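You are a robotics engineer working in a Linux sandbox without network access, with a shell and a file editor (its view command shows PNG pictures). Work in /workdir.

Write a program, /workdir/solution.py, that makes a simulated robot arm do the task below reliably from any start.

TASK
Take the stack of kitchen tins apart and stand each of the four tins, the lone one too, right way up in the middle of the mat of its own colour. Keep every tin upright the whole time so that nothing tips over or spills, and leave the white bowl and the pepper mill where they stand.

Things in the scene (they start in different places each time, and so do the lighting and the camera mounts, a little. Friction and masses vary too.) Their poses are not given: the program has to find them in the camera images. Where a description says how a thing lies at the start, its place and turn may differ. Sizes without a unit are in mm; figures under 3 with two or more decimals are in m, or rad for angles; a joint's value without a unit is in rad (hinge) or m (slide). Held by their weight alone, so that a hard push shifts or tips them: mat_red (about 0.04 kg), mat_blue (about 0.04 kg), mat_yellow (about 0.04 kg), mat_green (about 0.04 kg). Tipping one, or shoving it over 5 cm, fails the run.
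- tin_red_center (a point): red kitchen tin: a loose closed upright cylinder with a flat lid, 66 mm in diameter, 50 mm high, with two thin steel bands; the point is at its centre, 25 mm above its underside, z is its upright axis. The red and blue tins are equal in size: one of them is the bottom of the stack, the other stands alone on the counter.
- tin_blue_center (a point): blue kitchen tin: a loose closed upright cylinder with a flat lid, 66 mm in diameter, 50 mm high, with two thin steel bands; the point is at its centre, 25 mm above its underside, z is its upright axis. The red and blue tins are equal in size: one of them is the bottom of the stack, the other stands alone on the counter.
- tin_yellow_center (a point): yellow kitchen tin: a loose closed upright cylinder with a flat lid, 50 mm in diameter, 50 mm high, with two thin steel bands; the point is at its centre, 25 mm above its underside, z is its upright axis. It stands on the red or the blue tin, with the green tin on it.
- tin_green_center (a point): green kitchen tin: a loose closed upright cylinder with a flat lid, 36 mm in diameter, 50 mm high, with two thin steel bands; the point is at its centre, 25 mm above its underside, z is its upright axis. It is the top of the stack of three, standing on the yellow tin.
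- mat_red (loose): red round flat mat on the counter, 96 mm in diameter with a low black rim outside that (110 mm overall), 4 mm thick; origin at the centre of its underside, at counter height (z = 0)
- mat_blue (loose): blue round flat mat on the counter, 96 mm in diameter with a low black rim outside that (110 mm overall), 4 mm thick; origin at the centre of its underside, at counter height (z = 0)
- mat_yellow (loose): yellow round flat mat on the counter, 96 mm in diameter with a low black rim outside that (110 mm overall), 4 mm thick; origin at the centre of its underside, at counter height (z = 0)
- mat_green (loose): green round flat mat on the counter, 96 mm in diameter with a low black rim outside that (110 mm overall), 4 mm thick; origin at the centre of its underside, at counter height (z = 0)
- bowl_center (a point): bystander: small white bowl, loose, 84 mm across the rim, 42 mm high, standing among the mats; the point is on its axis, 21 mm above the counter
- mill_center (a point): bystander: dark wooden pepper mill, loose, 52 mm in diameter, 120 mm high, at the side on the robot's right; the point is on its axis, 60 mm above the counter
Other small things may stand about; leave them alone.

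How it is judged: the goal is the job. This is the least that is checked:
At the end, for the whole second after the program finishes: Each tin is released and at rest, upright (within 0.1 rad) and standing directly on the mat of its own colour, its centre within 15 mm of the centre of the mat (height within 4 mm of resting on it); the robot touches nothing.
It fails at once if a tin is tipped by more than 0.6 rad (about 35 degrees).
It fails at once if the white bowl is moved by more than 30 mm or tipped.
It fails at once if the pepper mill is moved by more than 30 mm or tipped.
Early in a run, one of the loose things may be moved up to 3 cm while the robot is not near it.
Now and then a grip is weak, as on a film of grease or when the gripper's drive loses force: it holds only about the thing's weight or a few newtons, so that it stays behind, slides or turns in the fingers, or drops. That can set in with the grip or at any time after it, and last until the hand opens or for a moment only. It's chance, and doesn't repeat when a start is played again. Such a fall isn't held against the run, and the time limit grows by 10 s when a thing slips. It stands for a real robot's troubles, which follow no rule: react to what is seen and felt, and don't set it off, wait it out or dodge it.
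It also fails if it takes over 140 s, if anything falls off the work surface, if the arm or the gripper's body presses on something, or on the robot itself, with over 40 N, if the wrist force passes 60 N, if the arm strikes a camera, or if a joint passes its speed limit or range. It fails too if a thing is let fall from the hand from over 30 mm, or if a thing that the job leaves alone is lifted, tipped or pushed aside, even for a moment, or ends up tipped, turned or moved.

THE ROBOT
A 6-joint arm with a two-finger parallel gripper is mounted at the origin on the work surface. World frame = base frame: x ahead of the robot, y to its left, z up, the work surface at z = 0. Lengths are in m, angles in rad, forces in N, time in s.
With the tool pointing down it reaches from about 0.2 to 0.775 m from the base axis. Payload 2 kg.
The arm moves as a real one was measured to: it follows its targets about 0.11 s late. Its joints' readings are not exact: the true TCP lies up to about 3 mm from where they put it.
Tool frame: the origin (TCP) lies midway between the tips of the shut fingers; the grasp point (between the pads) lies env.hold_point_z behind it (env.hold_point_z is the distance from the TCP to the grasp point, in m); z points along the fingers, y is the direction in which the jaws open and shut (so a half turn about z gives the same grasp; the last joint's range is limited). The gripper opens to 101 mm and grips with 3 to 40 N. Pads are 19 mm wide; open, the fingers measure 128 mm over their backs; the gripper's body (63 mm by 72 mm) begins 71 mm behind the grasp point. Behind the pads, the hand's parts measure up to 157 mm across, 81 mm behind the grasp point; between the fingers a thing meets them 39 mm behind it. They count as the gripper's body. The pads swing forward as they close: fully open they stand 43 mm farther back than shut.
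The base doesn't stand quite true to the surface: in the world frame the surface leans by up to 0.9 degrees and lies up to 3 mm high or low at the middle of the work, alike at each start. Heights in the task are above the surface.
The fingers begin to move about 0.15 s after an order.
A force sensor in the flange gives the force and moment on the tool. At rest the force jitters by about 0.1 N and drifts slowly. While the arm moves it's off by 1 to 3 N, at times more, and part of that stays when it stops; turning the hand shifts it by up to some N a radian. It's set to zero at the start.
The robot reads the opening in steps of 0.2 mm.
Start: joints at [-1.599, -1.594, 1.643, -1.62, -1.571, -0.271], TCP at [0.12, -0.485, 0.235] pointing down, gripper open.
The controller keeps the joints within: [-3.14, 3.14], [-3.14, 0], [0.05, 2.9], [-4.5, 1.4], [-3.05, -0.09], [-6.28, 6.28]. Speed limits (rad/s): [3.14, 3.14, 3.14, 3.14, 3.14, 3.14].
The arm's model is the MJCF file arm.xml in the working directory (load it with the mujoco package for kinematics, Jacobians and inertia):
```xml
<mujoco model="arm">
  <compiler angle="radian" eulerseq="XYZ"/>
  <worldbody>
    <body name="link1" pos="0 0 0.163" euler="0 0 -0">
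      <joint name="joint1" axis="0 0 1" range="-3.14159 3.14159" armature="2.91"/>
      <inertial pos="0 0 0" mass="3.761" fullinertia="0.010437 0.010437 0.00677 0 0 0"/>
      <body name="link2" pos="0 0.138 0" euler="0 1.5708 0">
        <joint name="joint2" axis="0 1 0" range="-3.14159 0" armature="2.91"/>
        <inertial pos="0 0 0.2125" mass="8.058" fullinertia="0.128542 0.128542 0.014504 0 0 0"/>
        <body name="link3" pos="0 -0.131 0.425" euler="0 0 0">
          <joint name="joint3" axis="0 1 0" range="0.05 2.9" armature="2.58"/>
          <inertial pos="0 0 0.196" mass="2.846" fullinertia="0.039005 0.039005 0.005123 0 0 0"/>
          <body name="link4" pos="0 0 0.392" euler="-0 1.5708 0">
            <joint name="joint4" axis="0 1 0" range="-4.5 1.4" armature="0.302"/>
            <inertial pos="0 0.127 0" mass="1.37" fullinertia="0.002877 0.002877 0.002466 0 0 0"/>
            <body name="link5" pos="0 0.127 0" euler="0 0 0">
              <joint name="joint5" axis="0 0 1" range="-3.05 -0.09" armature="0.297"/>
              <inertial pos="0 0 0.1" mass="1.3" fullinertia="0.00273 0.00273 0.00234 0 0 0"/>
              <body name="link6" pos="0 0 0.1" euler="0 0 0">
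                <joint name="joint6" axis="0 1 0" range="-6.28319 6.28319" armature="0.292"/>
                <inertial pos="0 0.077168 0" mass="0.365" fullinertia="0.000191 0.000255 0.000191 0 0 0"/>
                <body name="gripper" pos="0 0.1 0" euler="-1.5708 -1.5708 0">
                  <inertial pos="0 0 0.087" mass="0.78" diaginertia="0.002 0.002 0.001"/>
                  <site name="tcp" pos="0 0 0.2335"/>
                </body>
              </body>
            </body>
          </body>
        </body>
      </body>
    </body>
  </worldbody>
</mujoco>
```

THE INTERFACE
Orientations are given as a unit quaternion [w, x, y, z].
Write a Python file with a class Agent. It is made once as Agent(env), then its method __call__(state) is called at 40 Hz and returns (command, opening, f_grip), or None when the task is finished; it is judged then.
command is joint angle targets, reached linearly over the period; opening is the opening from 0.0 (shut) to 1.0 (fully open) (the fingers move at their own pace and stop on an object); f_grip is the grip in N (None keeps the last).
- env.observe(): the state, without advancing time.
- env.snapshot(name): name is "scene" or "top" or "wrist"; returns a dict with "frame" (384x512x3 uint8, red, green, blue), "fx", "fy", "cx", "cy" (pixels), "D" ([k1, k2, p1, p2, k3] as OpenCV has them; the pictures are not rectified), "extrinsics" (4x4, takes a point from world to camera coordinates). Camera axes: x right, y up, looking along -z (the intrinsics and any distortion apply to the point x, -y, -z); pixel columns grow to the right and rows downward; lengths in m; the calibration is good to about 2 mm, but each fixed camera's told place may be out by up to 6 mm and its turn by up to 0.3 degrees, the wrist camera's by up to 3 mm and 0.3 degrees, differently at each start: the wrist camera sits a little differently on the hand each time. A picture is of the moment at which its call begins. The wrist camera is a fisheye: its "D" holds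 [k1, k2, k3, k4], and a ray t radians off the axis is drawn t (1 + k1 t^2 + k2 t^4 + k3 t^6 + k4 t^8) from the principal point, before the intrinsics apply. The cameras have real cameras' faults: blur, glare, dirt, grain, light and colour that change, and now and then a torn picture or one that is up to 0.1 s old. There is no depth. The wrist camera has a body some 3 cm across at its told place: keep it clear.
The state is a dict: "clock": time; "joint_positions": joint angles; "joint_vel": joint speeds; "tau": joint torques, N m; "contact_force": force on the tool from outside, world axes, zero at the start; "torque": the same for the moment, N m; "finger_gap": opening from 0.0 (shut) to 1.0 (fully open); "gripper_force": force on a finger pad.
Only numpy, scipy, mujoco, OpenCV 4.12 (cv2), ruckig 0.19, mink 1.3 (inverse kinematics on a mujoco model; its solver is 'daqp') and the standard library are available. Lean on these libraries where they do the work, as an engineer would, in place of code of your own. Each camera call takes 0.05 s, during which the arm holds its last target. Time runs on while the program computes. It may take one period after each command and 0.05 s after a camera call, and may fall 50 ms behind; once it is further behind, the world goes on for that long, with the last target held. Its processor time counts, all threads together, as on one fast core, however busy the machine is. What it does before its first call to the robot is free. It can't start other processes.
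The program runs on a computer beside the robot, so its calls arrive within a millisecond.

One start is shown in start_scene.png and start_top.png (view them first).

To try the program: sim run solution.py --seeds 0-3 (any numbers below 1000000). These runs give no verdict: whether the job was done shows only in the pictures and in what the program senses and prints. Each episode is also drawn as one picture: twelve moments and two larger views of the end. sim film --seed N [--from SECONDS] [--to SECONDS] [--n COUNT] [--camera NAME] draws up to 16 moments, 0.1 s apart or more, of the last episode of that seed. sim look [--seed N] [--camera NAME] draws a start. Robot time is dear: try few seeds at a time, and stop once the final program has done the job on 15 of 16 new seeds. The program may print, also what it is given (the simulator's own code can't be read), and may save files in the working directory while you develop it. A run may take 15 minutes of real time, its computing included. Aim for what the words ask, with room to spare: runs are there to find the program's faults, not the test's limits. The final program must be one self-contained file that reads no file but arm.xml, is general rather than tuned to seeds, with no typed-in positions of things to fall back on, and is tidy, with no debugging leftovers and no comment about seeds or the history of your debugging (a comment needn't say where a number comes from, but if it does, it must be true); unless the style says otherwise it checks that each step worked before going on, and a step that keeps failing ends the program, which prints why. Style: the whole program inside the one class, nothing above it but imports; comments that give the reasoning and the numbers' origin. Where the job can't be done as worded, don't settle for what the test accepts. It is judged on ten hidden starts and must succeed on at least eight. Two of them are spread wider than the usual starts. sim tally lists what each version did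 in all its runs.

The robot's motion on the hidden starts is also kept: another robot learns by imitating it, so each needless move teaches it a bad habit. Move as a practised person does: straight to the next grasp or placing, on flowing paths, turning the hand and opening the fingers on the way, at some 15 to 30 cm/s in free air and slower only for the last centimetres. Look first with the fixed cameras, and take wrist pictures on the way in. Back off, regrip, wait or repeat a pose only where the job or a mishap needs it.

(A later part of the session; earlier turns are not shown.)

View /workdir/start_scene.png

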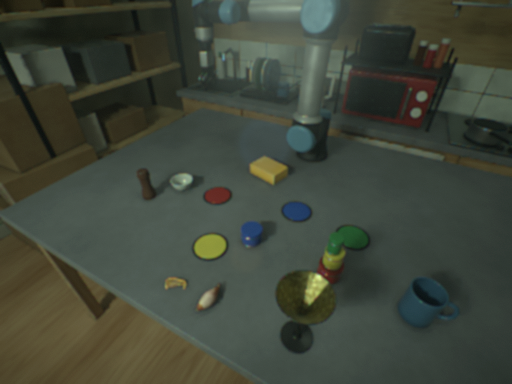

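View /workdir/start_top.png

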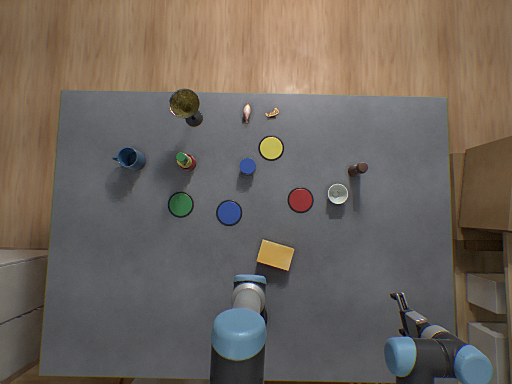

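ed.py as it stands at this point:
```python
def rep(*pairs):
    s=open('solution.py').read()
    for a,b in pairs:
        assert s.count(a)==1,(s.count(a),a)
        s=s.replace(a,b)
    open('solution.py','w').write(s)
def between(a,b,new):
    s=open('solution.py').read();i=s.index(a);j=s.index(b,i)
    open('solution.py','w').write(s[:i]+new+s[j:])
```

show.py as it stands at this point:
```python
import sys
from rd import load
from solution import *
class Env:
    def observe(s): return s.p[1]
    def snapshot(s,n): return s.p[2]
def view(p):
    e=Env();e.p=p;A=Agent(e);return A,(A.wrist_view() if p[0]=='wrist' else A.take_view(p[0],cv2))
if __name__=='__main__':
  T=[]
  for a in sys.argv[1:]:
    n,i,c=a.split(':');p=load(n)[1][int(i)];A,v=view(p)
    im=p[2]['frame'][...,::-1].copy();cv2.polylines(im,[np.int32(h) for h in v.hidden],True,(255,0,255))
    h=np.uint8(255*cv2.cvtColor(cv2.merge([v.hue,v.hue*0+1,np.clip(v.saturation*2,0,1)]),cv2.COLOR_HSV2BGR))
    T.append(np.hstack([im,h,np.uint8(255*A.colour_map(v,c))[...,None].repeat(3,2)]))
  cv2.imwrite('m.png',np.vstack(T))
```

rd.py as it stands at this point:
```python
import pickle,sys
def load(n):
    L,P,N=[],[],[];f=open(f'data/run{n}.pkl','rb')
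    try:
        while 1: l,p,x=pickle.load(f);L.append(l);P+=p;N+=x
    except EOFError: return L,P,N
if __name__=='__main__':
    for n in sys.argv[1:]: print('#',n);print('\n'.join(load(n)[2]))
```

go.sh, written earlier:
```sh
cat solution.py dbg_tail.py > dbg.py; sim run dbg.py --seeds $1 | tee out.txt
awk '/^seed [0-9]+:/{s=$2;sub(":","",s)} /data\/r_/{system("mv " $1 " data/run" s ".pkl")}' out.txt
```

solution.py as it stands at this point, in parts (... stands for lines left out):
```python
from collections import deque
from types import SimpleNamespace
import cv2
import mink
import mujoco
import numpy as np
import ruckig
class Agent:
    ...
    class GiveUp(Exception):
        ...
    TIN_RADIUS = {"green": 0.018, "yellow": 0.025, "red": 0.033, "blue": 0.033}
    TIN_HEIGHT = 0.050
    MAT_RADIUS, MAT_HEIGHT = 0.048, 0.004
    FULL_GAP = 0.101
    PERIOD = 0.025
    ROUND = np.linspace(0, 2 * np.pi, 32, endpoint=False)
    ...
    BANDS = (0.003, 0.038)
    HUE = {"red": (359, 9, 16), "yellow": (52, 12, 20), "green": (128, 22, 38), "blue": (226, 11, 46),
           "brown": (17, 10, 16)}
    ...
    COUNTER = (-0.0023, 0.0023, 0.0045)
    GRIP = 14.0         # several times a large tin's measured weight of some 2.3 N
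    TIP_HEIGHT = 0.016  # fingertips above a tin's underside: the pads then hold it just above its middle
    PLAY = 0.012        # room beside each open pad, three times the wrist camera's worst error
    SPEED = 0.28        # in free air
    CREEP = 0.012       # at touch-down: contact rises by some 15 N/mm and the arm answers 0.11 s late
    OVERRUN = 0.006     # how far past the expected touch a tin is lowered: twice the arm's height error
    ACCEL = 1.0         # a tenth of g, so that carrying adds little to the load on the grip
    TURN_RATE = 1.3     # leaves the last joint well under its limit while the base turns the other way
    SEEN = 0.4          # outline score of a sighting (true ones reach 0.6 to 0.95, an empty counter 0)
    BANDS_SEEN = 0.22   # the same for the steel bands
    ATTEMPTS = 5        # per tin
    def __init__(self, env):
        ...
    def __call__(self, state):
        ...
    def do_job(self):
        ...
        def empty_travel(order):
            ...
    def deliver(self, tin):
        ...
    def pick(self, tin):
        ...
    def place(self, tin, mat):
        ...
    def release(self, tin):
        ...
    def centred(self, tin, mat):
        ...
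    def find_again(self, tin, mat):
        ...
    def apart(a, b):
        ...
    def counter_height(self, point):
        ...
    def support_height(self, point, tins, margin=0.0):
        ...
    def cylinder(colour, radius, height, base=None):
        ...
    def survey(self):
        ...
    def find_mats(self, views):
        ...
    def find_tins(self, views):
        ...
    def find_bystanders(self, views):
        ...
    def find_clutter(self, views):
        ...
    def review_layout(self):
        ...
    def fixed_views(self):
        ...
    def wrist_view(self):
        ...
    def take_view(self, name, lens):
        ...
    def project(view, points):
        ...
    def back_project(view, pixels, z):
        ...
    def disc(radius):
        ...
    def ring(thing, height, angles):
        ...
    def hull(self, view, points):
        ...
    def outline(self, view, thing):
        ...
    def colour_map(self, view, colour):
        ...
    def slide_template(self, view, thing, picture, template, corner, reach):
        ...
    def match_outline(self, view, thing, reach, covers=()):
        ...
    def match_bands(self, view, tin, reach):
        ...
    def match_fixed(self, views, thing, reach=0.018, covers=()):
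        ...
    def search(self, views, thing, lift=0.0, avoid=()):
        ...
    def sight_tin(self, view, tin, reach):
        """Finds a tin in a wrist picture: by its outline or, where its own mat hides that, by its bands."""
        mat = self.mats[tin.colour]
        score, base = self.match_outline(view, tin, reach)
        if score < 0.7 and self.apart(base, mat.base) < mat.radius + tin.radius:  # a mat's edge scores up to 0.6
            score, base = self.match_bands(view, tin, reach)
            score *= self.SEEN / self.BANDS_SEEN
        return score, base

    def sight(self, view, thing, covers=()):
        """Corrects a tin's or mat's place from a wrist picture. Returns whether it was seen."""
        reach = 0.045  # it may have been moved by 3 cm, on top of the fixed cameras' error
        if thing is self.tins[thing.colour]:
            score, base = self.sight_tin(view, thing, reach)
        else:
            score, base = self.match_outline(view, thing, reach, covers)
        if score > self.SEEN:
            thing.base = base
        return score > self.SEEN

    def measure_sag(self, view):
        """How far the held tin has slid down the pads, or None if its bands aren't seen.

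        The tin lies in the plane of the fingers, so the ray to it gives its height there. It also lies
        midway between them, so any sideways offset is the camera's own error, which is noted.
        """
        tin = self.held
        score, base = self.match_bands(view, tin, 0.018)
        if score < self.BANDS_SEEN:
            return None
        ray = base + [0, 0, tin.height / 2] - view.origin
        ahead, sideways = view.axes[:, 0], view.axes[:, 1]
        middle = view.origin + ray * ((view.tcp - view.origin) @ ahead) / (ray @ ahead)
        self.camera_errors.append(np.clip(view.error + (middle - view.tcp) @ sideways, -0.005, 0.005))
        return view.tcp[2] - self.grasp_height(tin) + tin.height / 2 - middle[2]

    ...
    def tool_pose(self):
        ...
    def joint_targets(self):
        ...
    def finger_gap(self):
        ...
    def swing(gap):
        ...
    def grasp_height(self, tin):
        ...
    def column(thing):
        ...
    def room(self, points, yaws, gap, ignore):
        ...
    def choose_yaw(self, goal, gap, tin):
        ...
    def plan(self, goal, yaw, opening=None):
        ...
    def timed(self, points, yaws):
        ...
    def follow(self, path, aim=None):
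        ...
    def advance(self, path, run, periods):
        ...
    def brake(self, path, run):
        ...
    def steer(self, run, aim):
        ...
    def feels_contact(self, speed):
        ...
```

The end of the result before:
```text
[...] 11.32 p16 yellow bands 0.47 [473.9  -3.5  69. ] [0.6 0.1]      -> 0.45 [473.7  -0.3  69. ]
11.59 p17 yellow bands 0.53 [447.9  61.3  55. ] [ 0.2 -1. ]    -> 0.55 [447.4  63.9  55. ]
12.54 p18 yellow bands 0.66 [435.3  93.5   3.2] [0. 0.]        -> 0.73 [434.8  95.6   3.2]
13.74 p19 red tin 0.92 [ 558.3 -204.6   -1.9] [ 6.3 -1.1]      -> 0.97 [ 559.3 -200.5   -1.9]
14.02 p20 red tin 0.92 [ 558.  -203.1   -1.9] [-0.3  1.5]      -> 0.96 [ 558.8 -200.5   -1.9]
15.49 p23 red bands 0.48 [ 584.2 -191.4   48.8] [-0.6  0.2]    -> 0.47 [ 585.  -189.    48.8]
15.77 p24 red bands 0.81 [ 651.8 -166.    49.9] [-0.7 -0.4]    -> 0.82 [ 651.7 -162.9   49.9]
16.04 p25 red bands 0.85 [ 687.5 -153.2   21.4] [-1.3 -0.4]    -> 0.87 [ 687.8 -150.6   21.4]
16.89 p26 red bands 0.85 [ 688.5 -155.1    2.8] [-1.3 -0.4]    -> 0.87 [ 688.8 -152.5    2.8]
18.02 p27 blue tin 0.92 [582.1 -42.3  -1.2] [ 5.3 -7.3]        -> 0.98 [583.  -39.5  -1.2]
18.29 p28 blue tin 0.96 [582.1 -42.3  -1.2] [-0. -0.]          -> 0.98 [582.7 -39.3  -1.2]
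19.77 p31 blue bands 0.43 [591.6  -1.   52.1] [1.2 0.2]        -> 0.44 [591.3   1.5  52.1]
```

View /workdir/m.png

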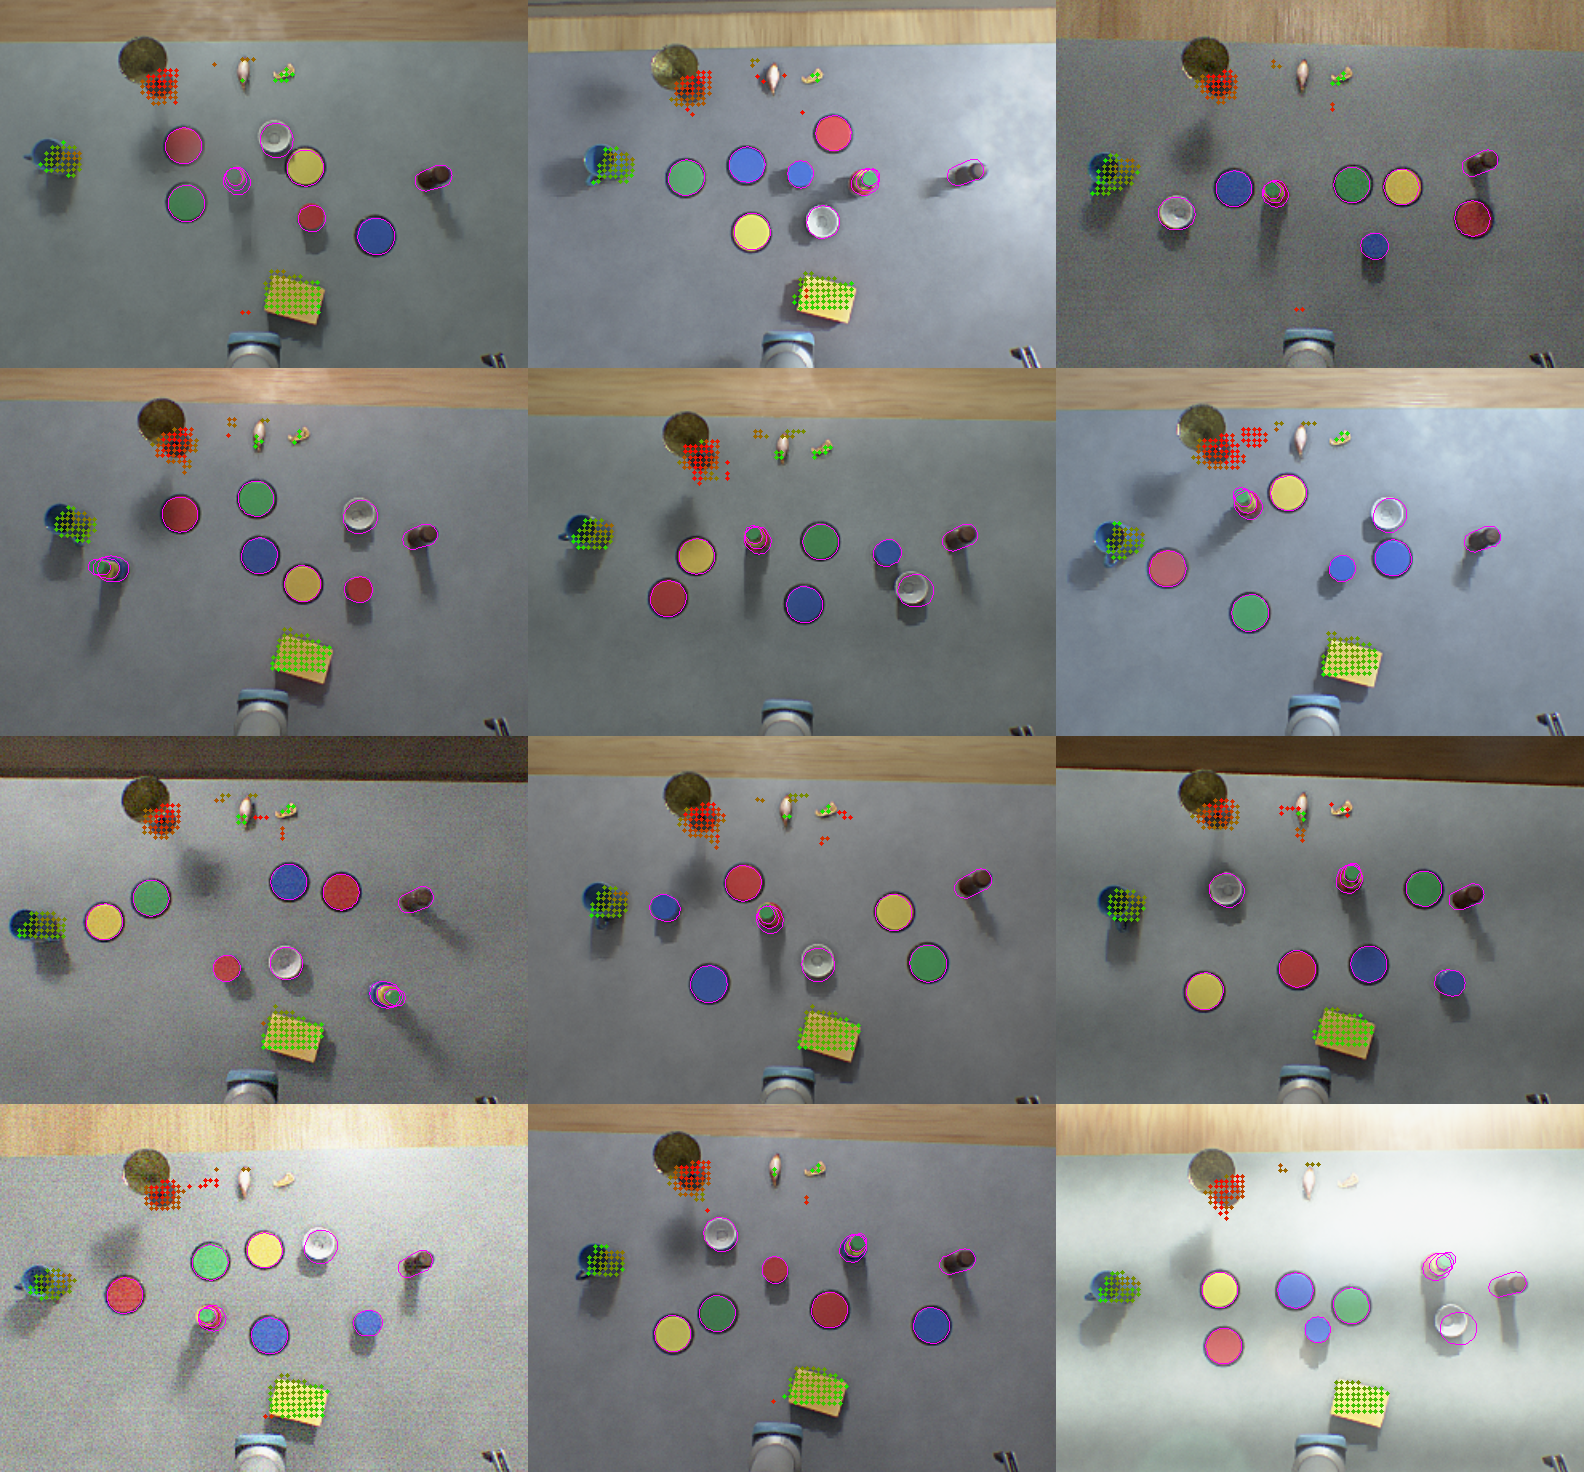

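```bash
cd /workdir; python - <<'E'
from ed import *
between('    def sight(self','    def measure_sag','''    def sight(self, view, thing, covers=()):
        """Corrects a tin's or mat's place from a wrist picture. Returns whether it was seen."""
        seen = False
        # It may have been moved by 3 cm, on top of the fixed cameras' error. A shift like that changes
        # its size in the picture, hence the second pass.
        for reach in (0.045, 0.008):
            if thing is self.tins[thing.colour]:
                score, base = self.sight_tin(view, thing, reach)
            else:
                score, base = self.match_outline(view, thing, reach, covers)
            if score < self.SEEN:
                break
            thing.base, seen = base, True
        return seen

''')
rep(('''        score, base = self.match_outline(view, tin, reach)
        if score < 0.7''','''        lid = self.cylinder(tin.colour, tin.radius - 0.001, tin.height, tin.base)  # its very edge shows no colour
        score, base = self.match_outline(view, lid, reach)
        if score < 0.7'''))
E
bash go.sh 0-5
cat > t6.py <<'E'
import sys,re
from show import *
np.set_printoptions(precision=1,suppress=True)
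for n in sys.argv[1:]:
  L,P,N=load(n);done={}
  for i,l in enumerate(N):
    if 'touched' in l: done[N[i+1].split()[2]]=(float(l.split()[0]),np.array(re.search(r'\[(.*?)\]',l)[1].split(),float)/1000)
  for p in P:
    if p[0]!='scene':continue
    A,v=view(p)
    for c,(t,b) in done.items():
      if t>p[1]['clock']:continue
      b=b.copy();b[2]=A.counter_height(b);m=A.cylinder(c,.048,.004,b);tin=A.cylinder(c,A.TIN_RADIUS[c],.05,b+[0,0,.004])
      s,m.base=A.match_outline(v,m,.04,[tin]);tin.base=m.base+[0,0,.004]
      s2,q=A.match_outline(v,tin,.04,[m]);print(n,'%.1f'%p[1]['clock'],c,'%.2f %.2f'%(s,s2),(q-m.base)[:2]*1000)
E
python t6.py 0 1 2 3 4 5; python rd.py 0 1 2 3 4 5 | grep -E '#|MOVED'
```

```text
seed 0: ran (20.19 s, 0.22 s of it while the program computed)
  peaks (forces smoothed over 0.04 s; joint_speed as a share of its limit): {'wrist_N': 12.08, 'joint_speed': 0.32}
  printed:
    data/r_5688045588.pkl
    All four tins stand on their mats.
seed 1: ran (21.48 s, 0.23 s of it while the program computed)
  peaks (forces smoothed over 0.04 s; joint_speed as a share of its limit): {'wrist_N': 14.29, 'joint_speed': 0.29}
  printed:
    data/r_5688008097.pkl
    All four tins stand on their mats.
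seed 2: ran (22.35 s, 0.3 s of it while the program computed)
  peaks (forces smoothed over 0.04 s; joint_speed as a share of its limit): {'wrist_N': 7.98, 'joint_speed': 0.28}
  printed:
    data/r_5687948759.pkl
    All four tins stand on their mats.
seed 3: ran (25.07 s, 0.35 s of it while the program computed)
  peaks (forces smoothed over 0.04 s; joint_speed as a share of its limit): {'wrist_N': 11.5, 'joint_speed': 0.32}
  printed:
    data/r_5688022203.pkl
    All four tins stand on their mats.
seed 4: ran (21.4 s, 0.23 s of it while the program computed)
  peaks (forces smoothed over 0.04 s; joint_speed as a share of its limit): {'wrist_N': 10.86, 'joint_speed': 0.23}
  printed:
    data/r_5722039663.pkl
    All four tins stand on their mats.
seed 5: ran (21.07 s, 0.17 s of it while the program computed)
  peaks (forces smoothed over 0.04 s; joint_speed as a share of its limit): {'wrist_N': 11.74, 'joint_speed': 0.36}
  printed:
    data/r_5724583041.pkl
    All four tins stand on their mats.
seed 0 drawn, picture: /workdir/pics/film_21_0.png
seed 1 drawn, picture: /workdir/pics/film_21_1.png
seed 2 drawn, picture: /workdir/pics/film_21_2.png
seed 3 drawn, picture: /workdir/pics/film_21_3.png
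seed 4 drawn, picture: /workdir/pics/film_21_4.png
seed 5 drawn, picture: /workdir/pics/film_21_5.png
6 run
0 7.2 green 0.87 0.76 [2.4 4.2]
0 10.9 green 0.87 0.78 [2.4 4.2]
0 10.9 yellow 0.66 0.80 [3.9 3. ]
0 15.3 green 0.88 0.78 [2.4 4.2]
0 15.3 yellow 0.64 0.81 [3.9 3. ]
0 15.3 red 0.39 0.87 [25.1 17.5]
1 8.9 green 0.89 0.78 [2.  3.3]
1 13.8 green 0.89 0.78 [2.  3.3]
1 13.8 yellow 0.81 0.79 [0. 0.]
1 17.5 green 0.89 0.82 [2.  3.3]
1 17.5 yellow 0.81 0.84 [-1.6  2.9]
1 17.5 red 0.83 0.84 [-0.  0.]
2 7.8 green 0.90 0.78 [4.3 2.9]
2 12.3 green 0.90 0.79 [4.3 2.9]
2 12.3 yellow 0.85 0.85 [0. 0.]
2 16.9 green 0.90 0.78 [4.3 2.9]
2 16.9 yellow 0.85 0.85 [0. 0.]
2 16.9 blue 0.86 0.83 [-1.4  2.5]
3 10.2 green 0.85 0.73 [3.1 1.9]
3 15.1 green 0.85 0.73 [3.1 1.9]
3 15.1 yellow 0.85 0.81 [ 1.8 -3.1]
3 20.2 green 0.85 0.74 [3.1 1.9]
3 20.2 yellow 0.85 0.80 [ 1.8 -3.1]
3 20.2 red 0.46 0.84 [9.8 3.3]
4 7.9 green 0.86 0.76 [ 0. -0.]
4 12.7 green 0.85 0.75 [ 0. -0.]
4 12.7 yellow 0.81 0.84 [-0. -0.]
4 16.8 green 0.86 0.77 [ 0. -0.]
4 16.8 yellow 0.81 0.84 [-0. -0.]
4 16.8 blue 0.40 0.53 [ 7.1 -0.3]
5 8.5 green 0.79 0.77 [4.9 1.8]
5 12.0 green 0.66 0.79 [ 3.7 -5.7]
5 12.0 yellow 0.76 0.80 [ 1.5 -2.3]
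5 17.2 green 0.91 0.80 [4.9 1.8]
5 17.2 yellow 0.80 0.82 [ 1.5 -2.3]
5 17.2 red 0.82 0.84 [-1.5  2.4]
# 0
10.82 p19 MOVED blue 0.05 [ 9.1 15.  -0. ]
# 1
8.88 p12 MOVED red 0.004 [ -8.  -19.3   0. ]
# 2
3.58 p5 MOVED blue 0.004 [ 7.4 33.4 -0. ]
# 3
4.53 p5 MOVED red 0.004 [-18.   -0.2   0. ]
# 4
7.85 p13 MOVED red 0.004 [-11.   16.5  -0. ]
# 5
3.97 p5 MOVED blue 0.004 [ 16.3 -14.1   0. ]
```

View /workdir/pics/film_21_5.png

```bash
cd /workdir; cat > plot.py <<'E'
import sys
from show import *
T=[]
for n in sys.argv[1:]:
  L,P,N=load(n);A,_=view(P[0]);t=np.array([l[0]['clock'] for l in L]);X=[]
  for l in L: A.state=l[0];X.append(A.tool_pose()[0])
  X=np.array(X);v=np.linalg.norm(np.gradient(X,t,axis=0),axis=1)
  im=np.full((480,1800,3),255,np.uint8);k=1790/t[-1]
  for s in range(int(t[-1])+1): cv2.line(im,(int(s*k),0),(int(s*k),480),(225,)*3);cv2.putText(im,str(s),(int(s*k),12),0,.4,(0,0,0))
  for y in (0,100,200,300,420): cv2.line(im,(0,y),(1800,y),(200,)*3)
  for y,c in [(300-v*1000,(0,0,255)),(300-X[:,2]*1000,(255,0,0)),(420-5*np.array([l[0]['contact_force'][2] for l in L]),(0,0,0)),(420-5*np.array([l[0]['gripper_force'] for l in L]),(0,160,0)),(470-150*np.array([l[0]['finger_gap'] for l in L]),(200,0,200)),(150-50*np.array([l[2] for l in L]),(0,170,200))]:
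    cv2.polylines(im,[np.int32(np.c_[t*k,y])],False,c,1,cv2.LINE_AA)
  T.append(im)
cv2.imwrite('m.png',np.vstack(T))
E
python plot.py 0 3 5; python rd.py 0 | grep -E 'blue tin|yellow tin'
```

View /workdir/m.png

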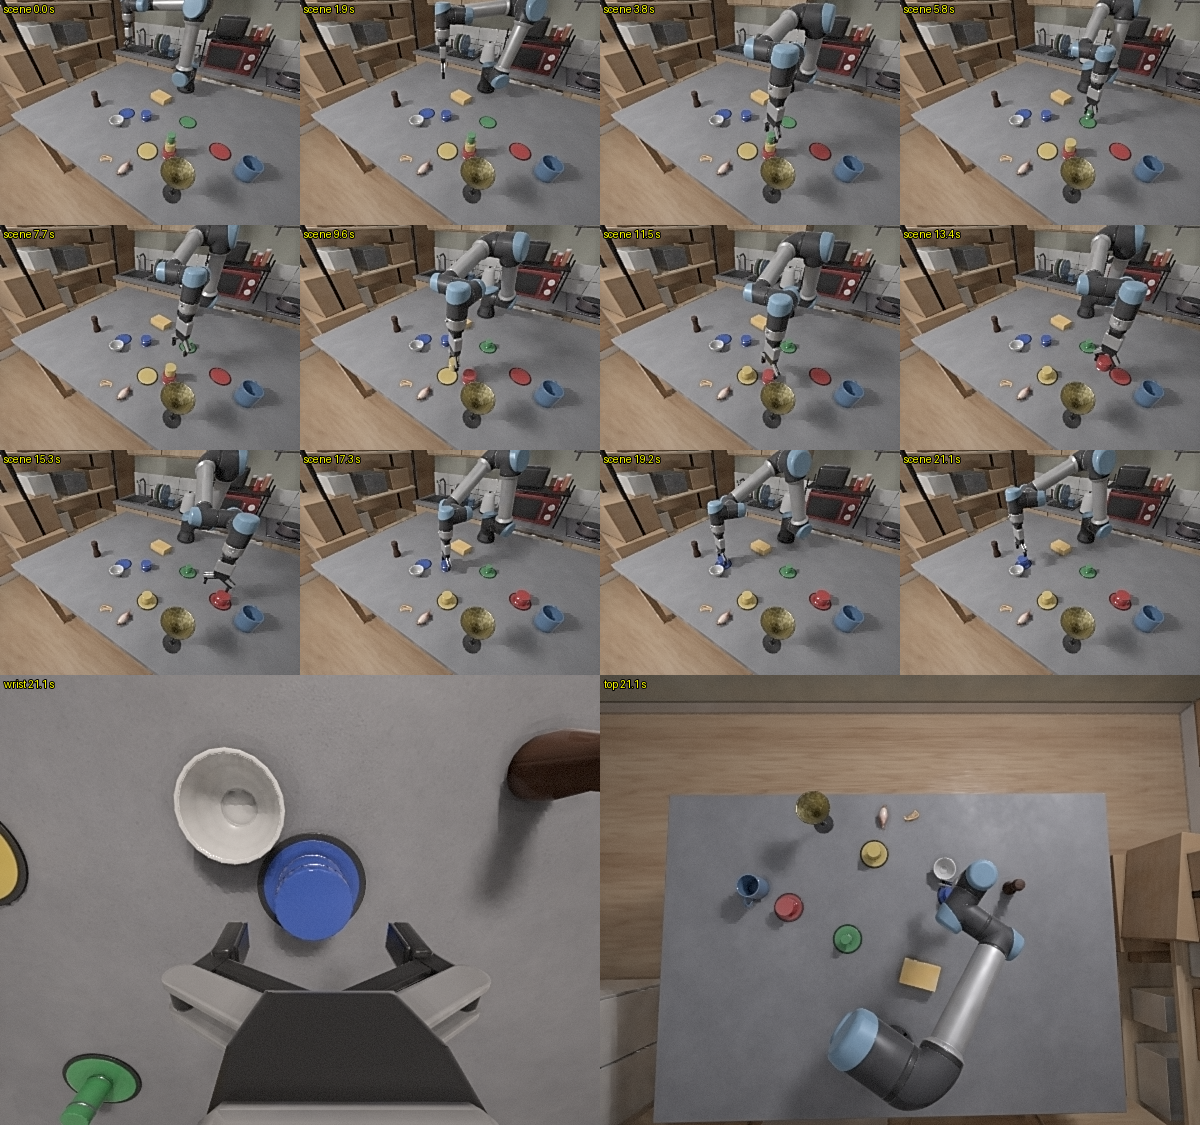

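```text
6.27 p9 yellow tin 0.72 [566.9  45.7  49.3] [ 1.6 -0.1]
6.27 p9 yellow tin 0.72 [566.9  45.7  49.3] [0. 0.]
6.54 p10 yellow tin 0.94 [565.7  42.5  49.3] [-1.2 -3.2]
6.54 p10 yellow tin 0.94 [565.7  42.5  49.3] [0. 0.]
14.74 p24 blue tin 0.97 [575.5  55.9  -0.7] [ 0.7 -1.5]
14.74 p24 blue tin 0.97 [575.5  55.9  -0.7] [ 0. -0.]
```

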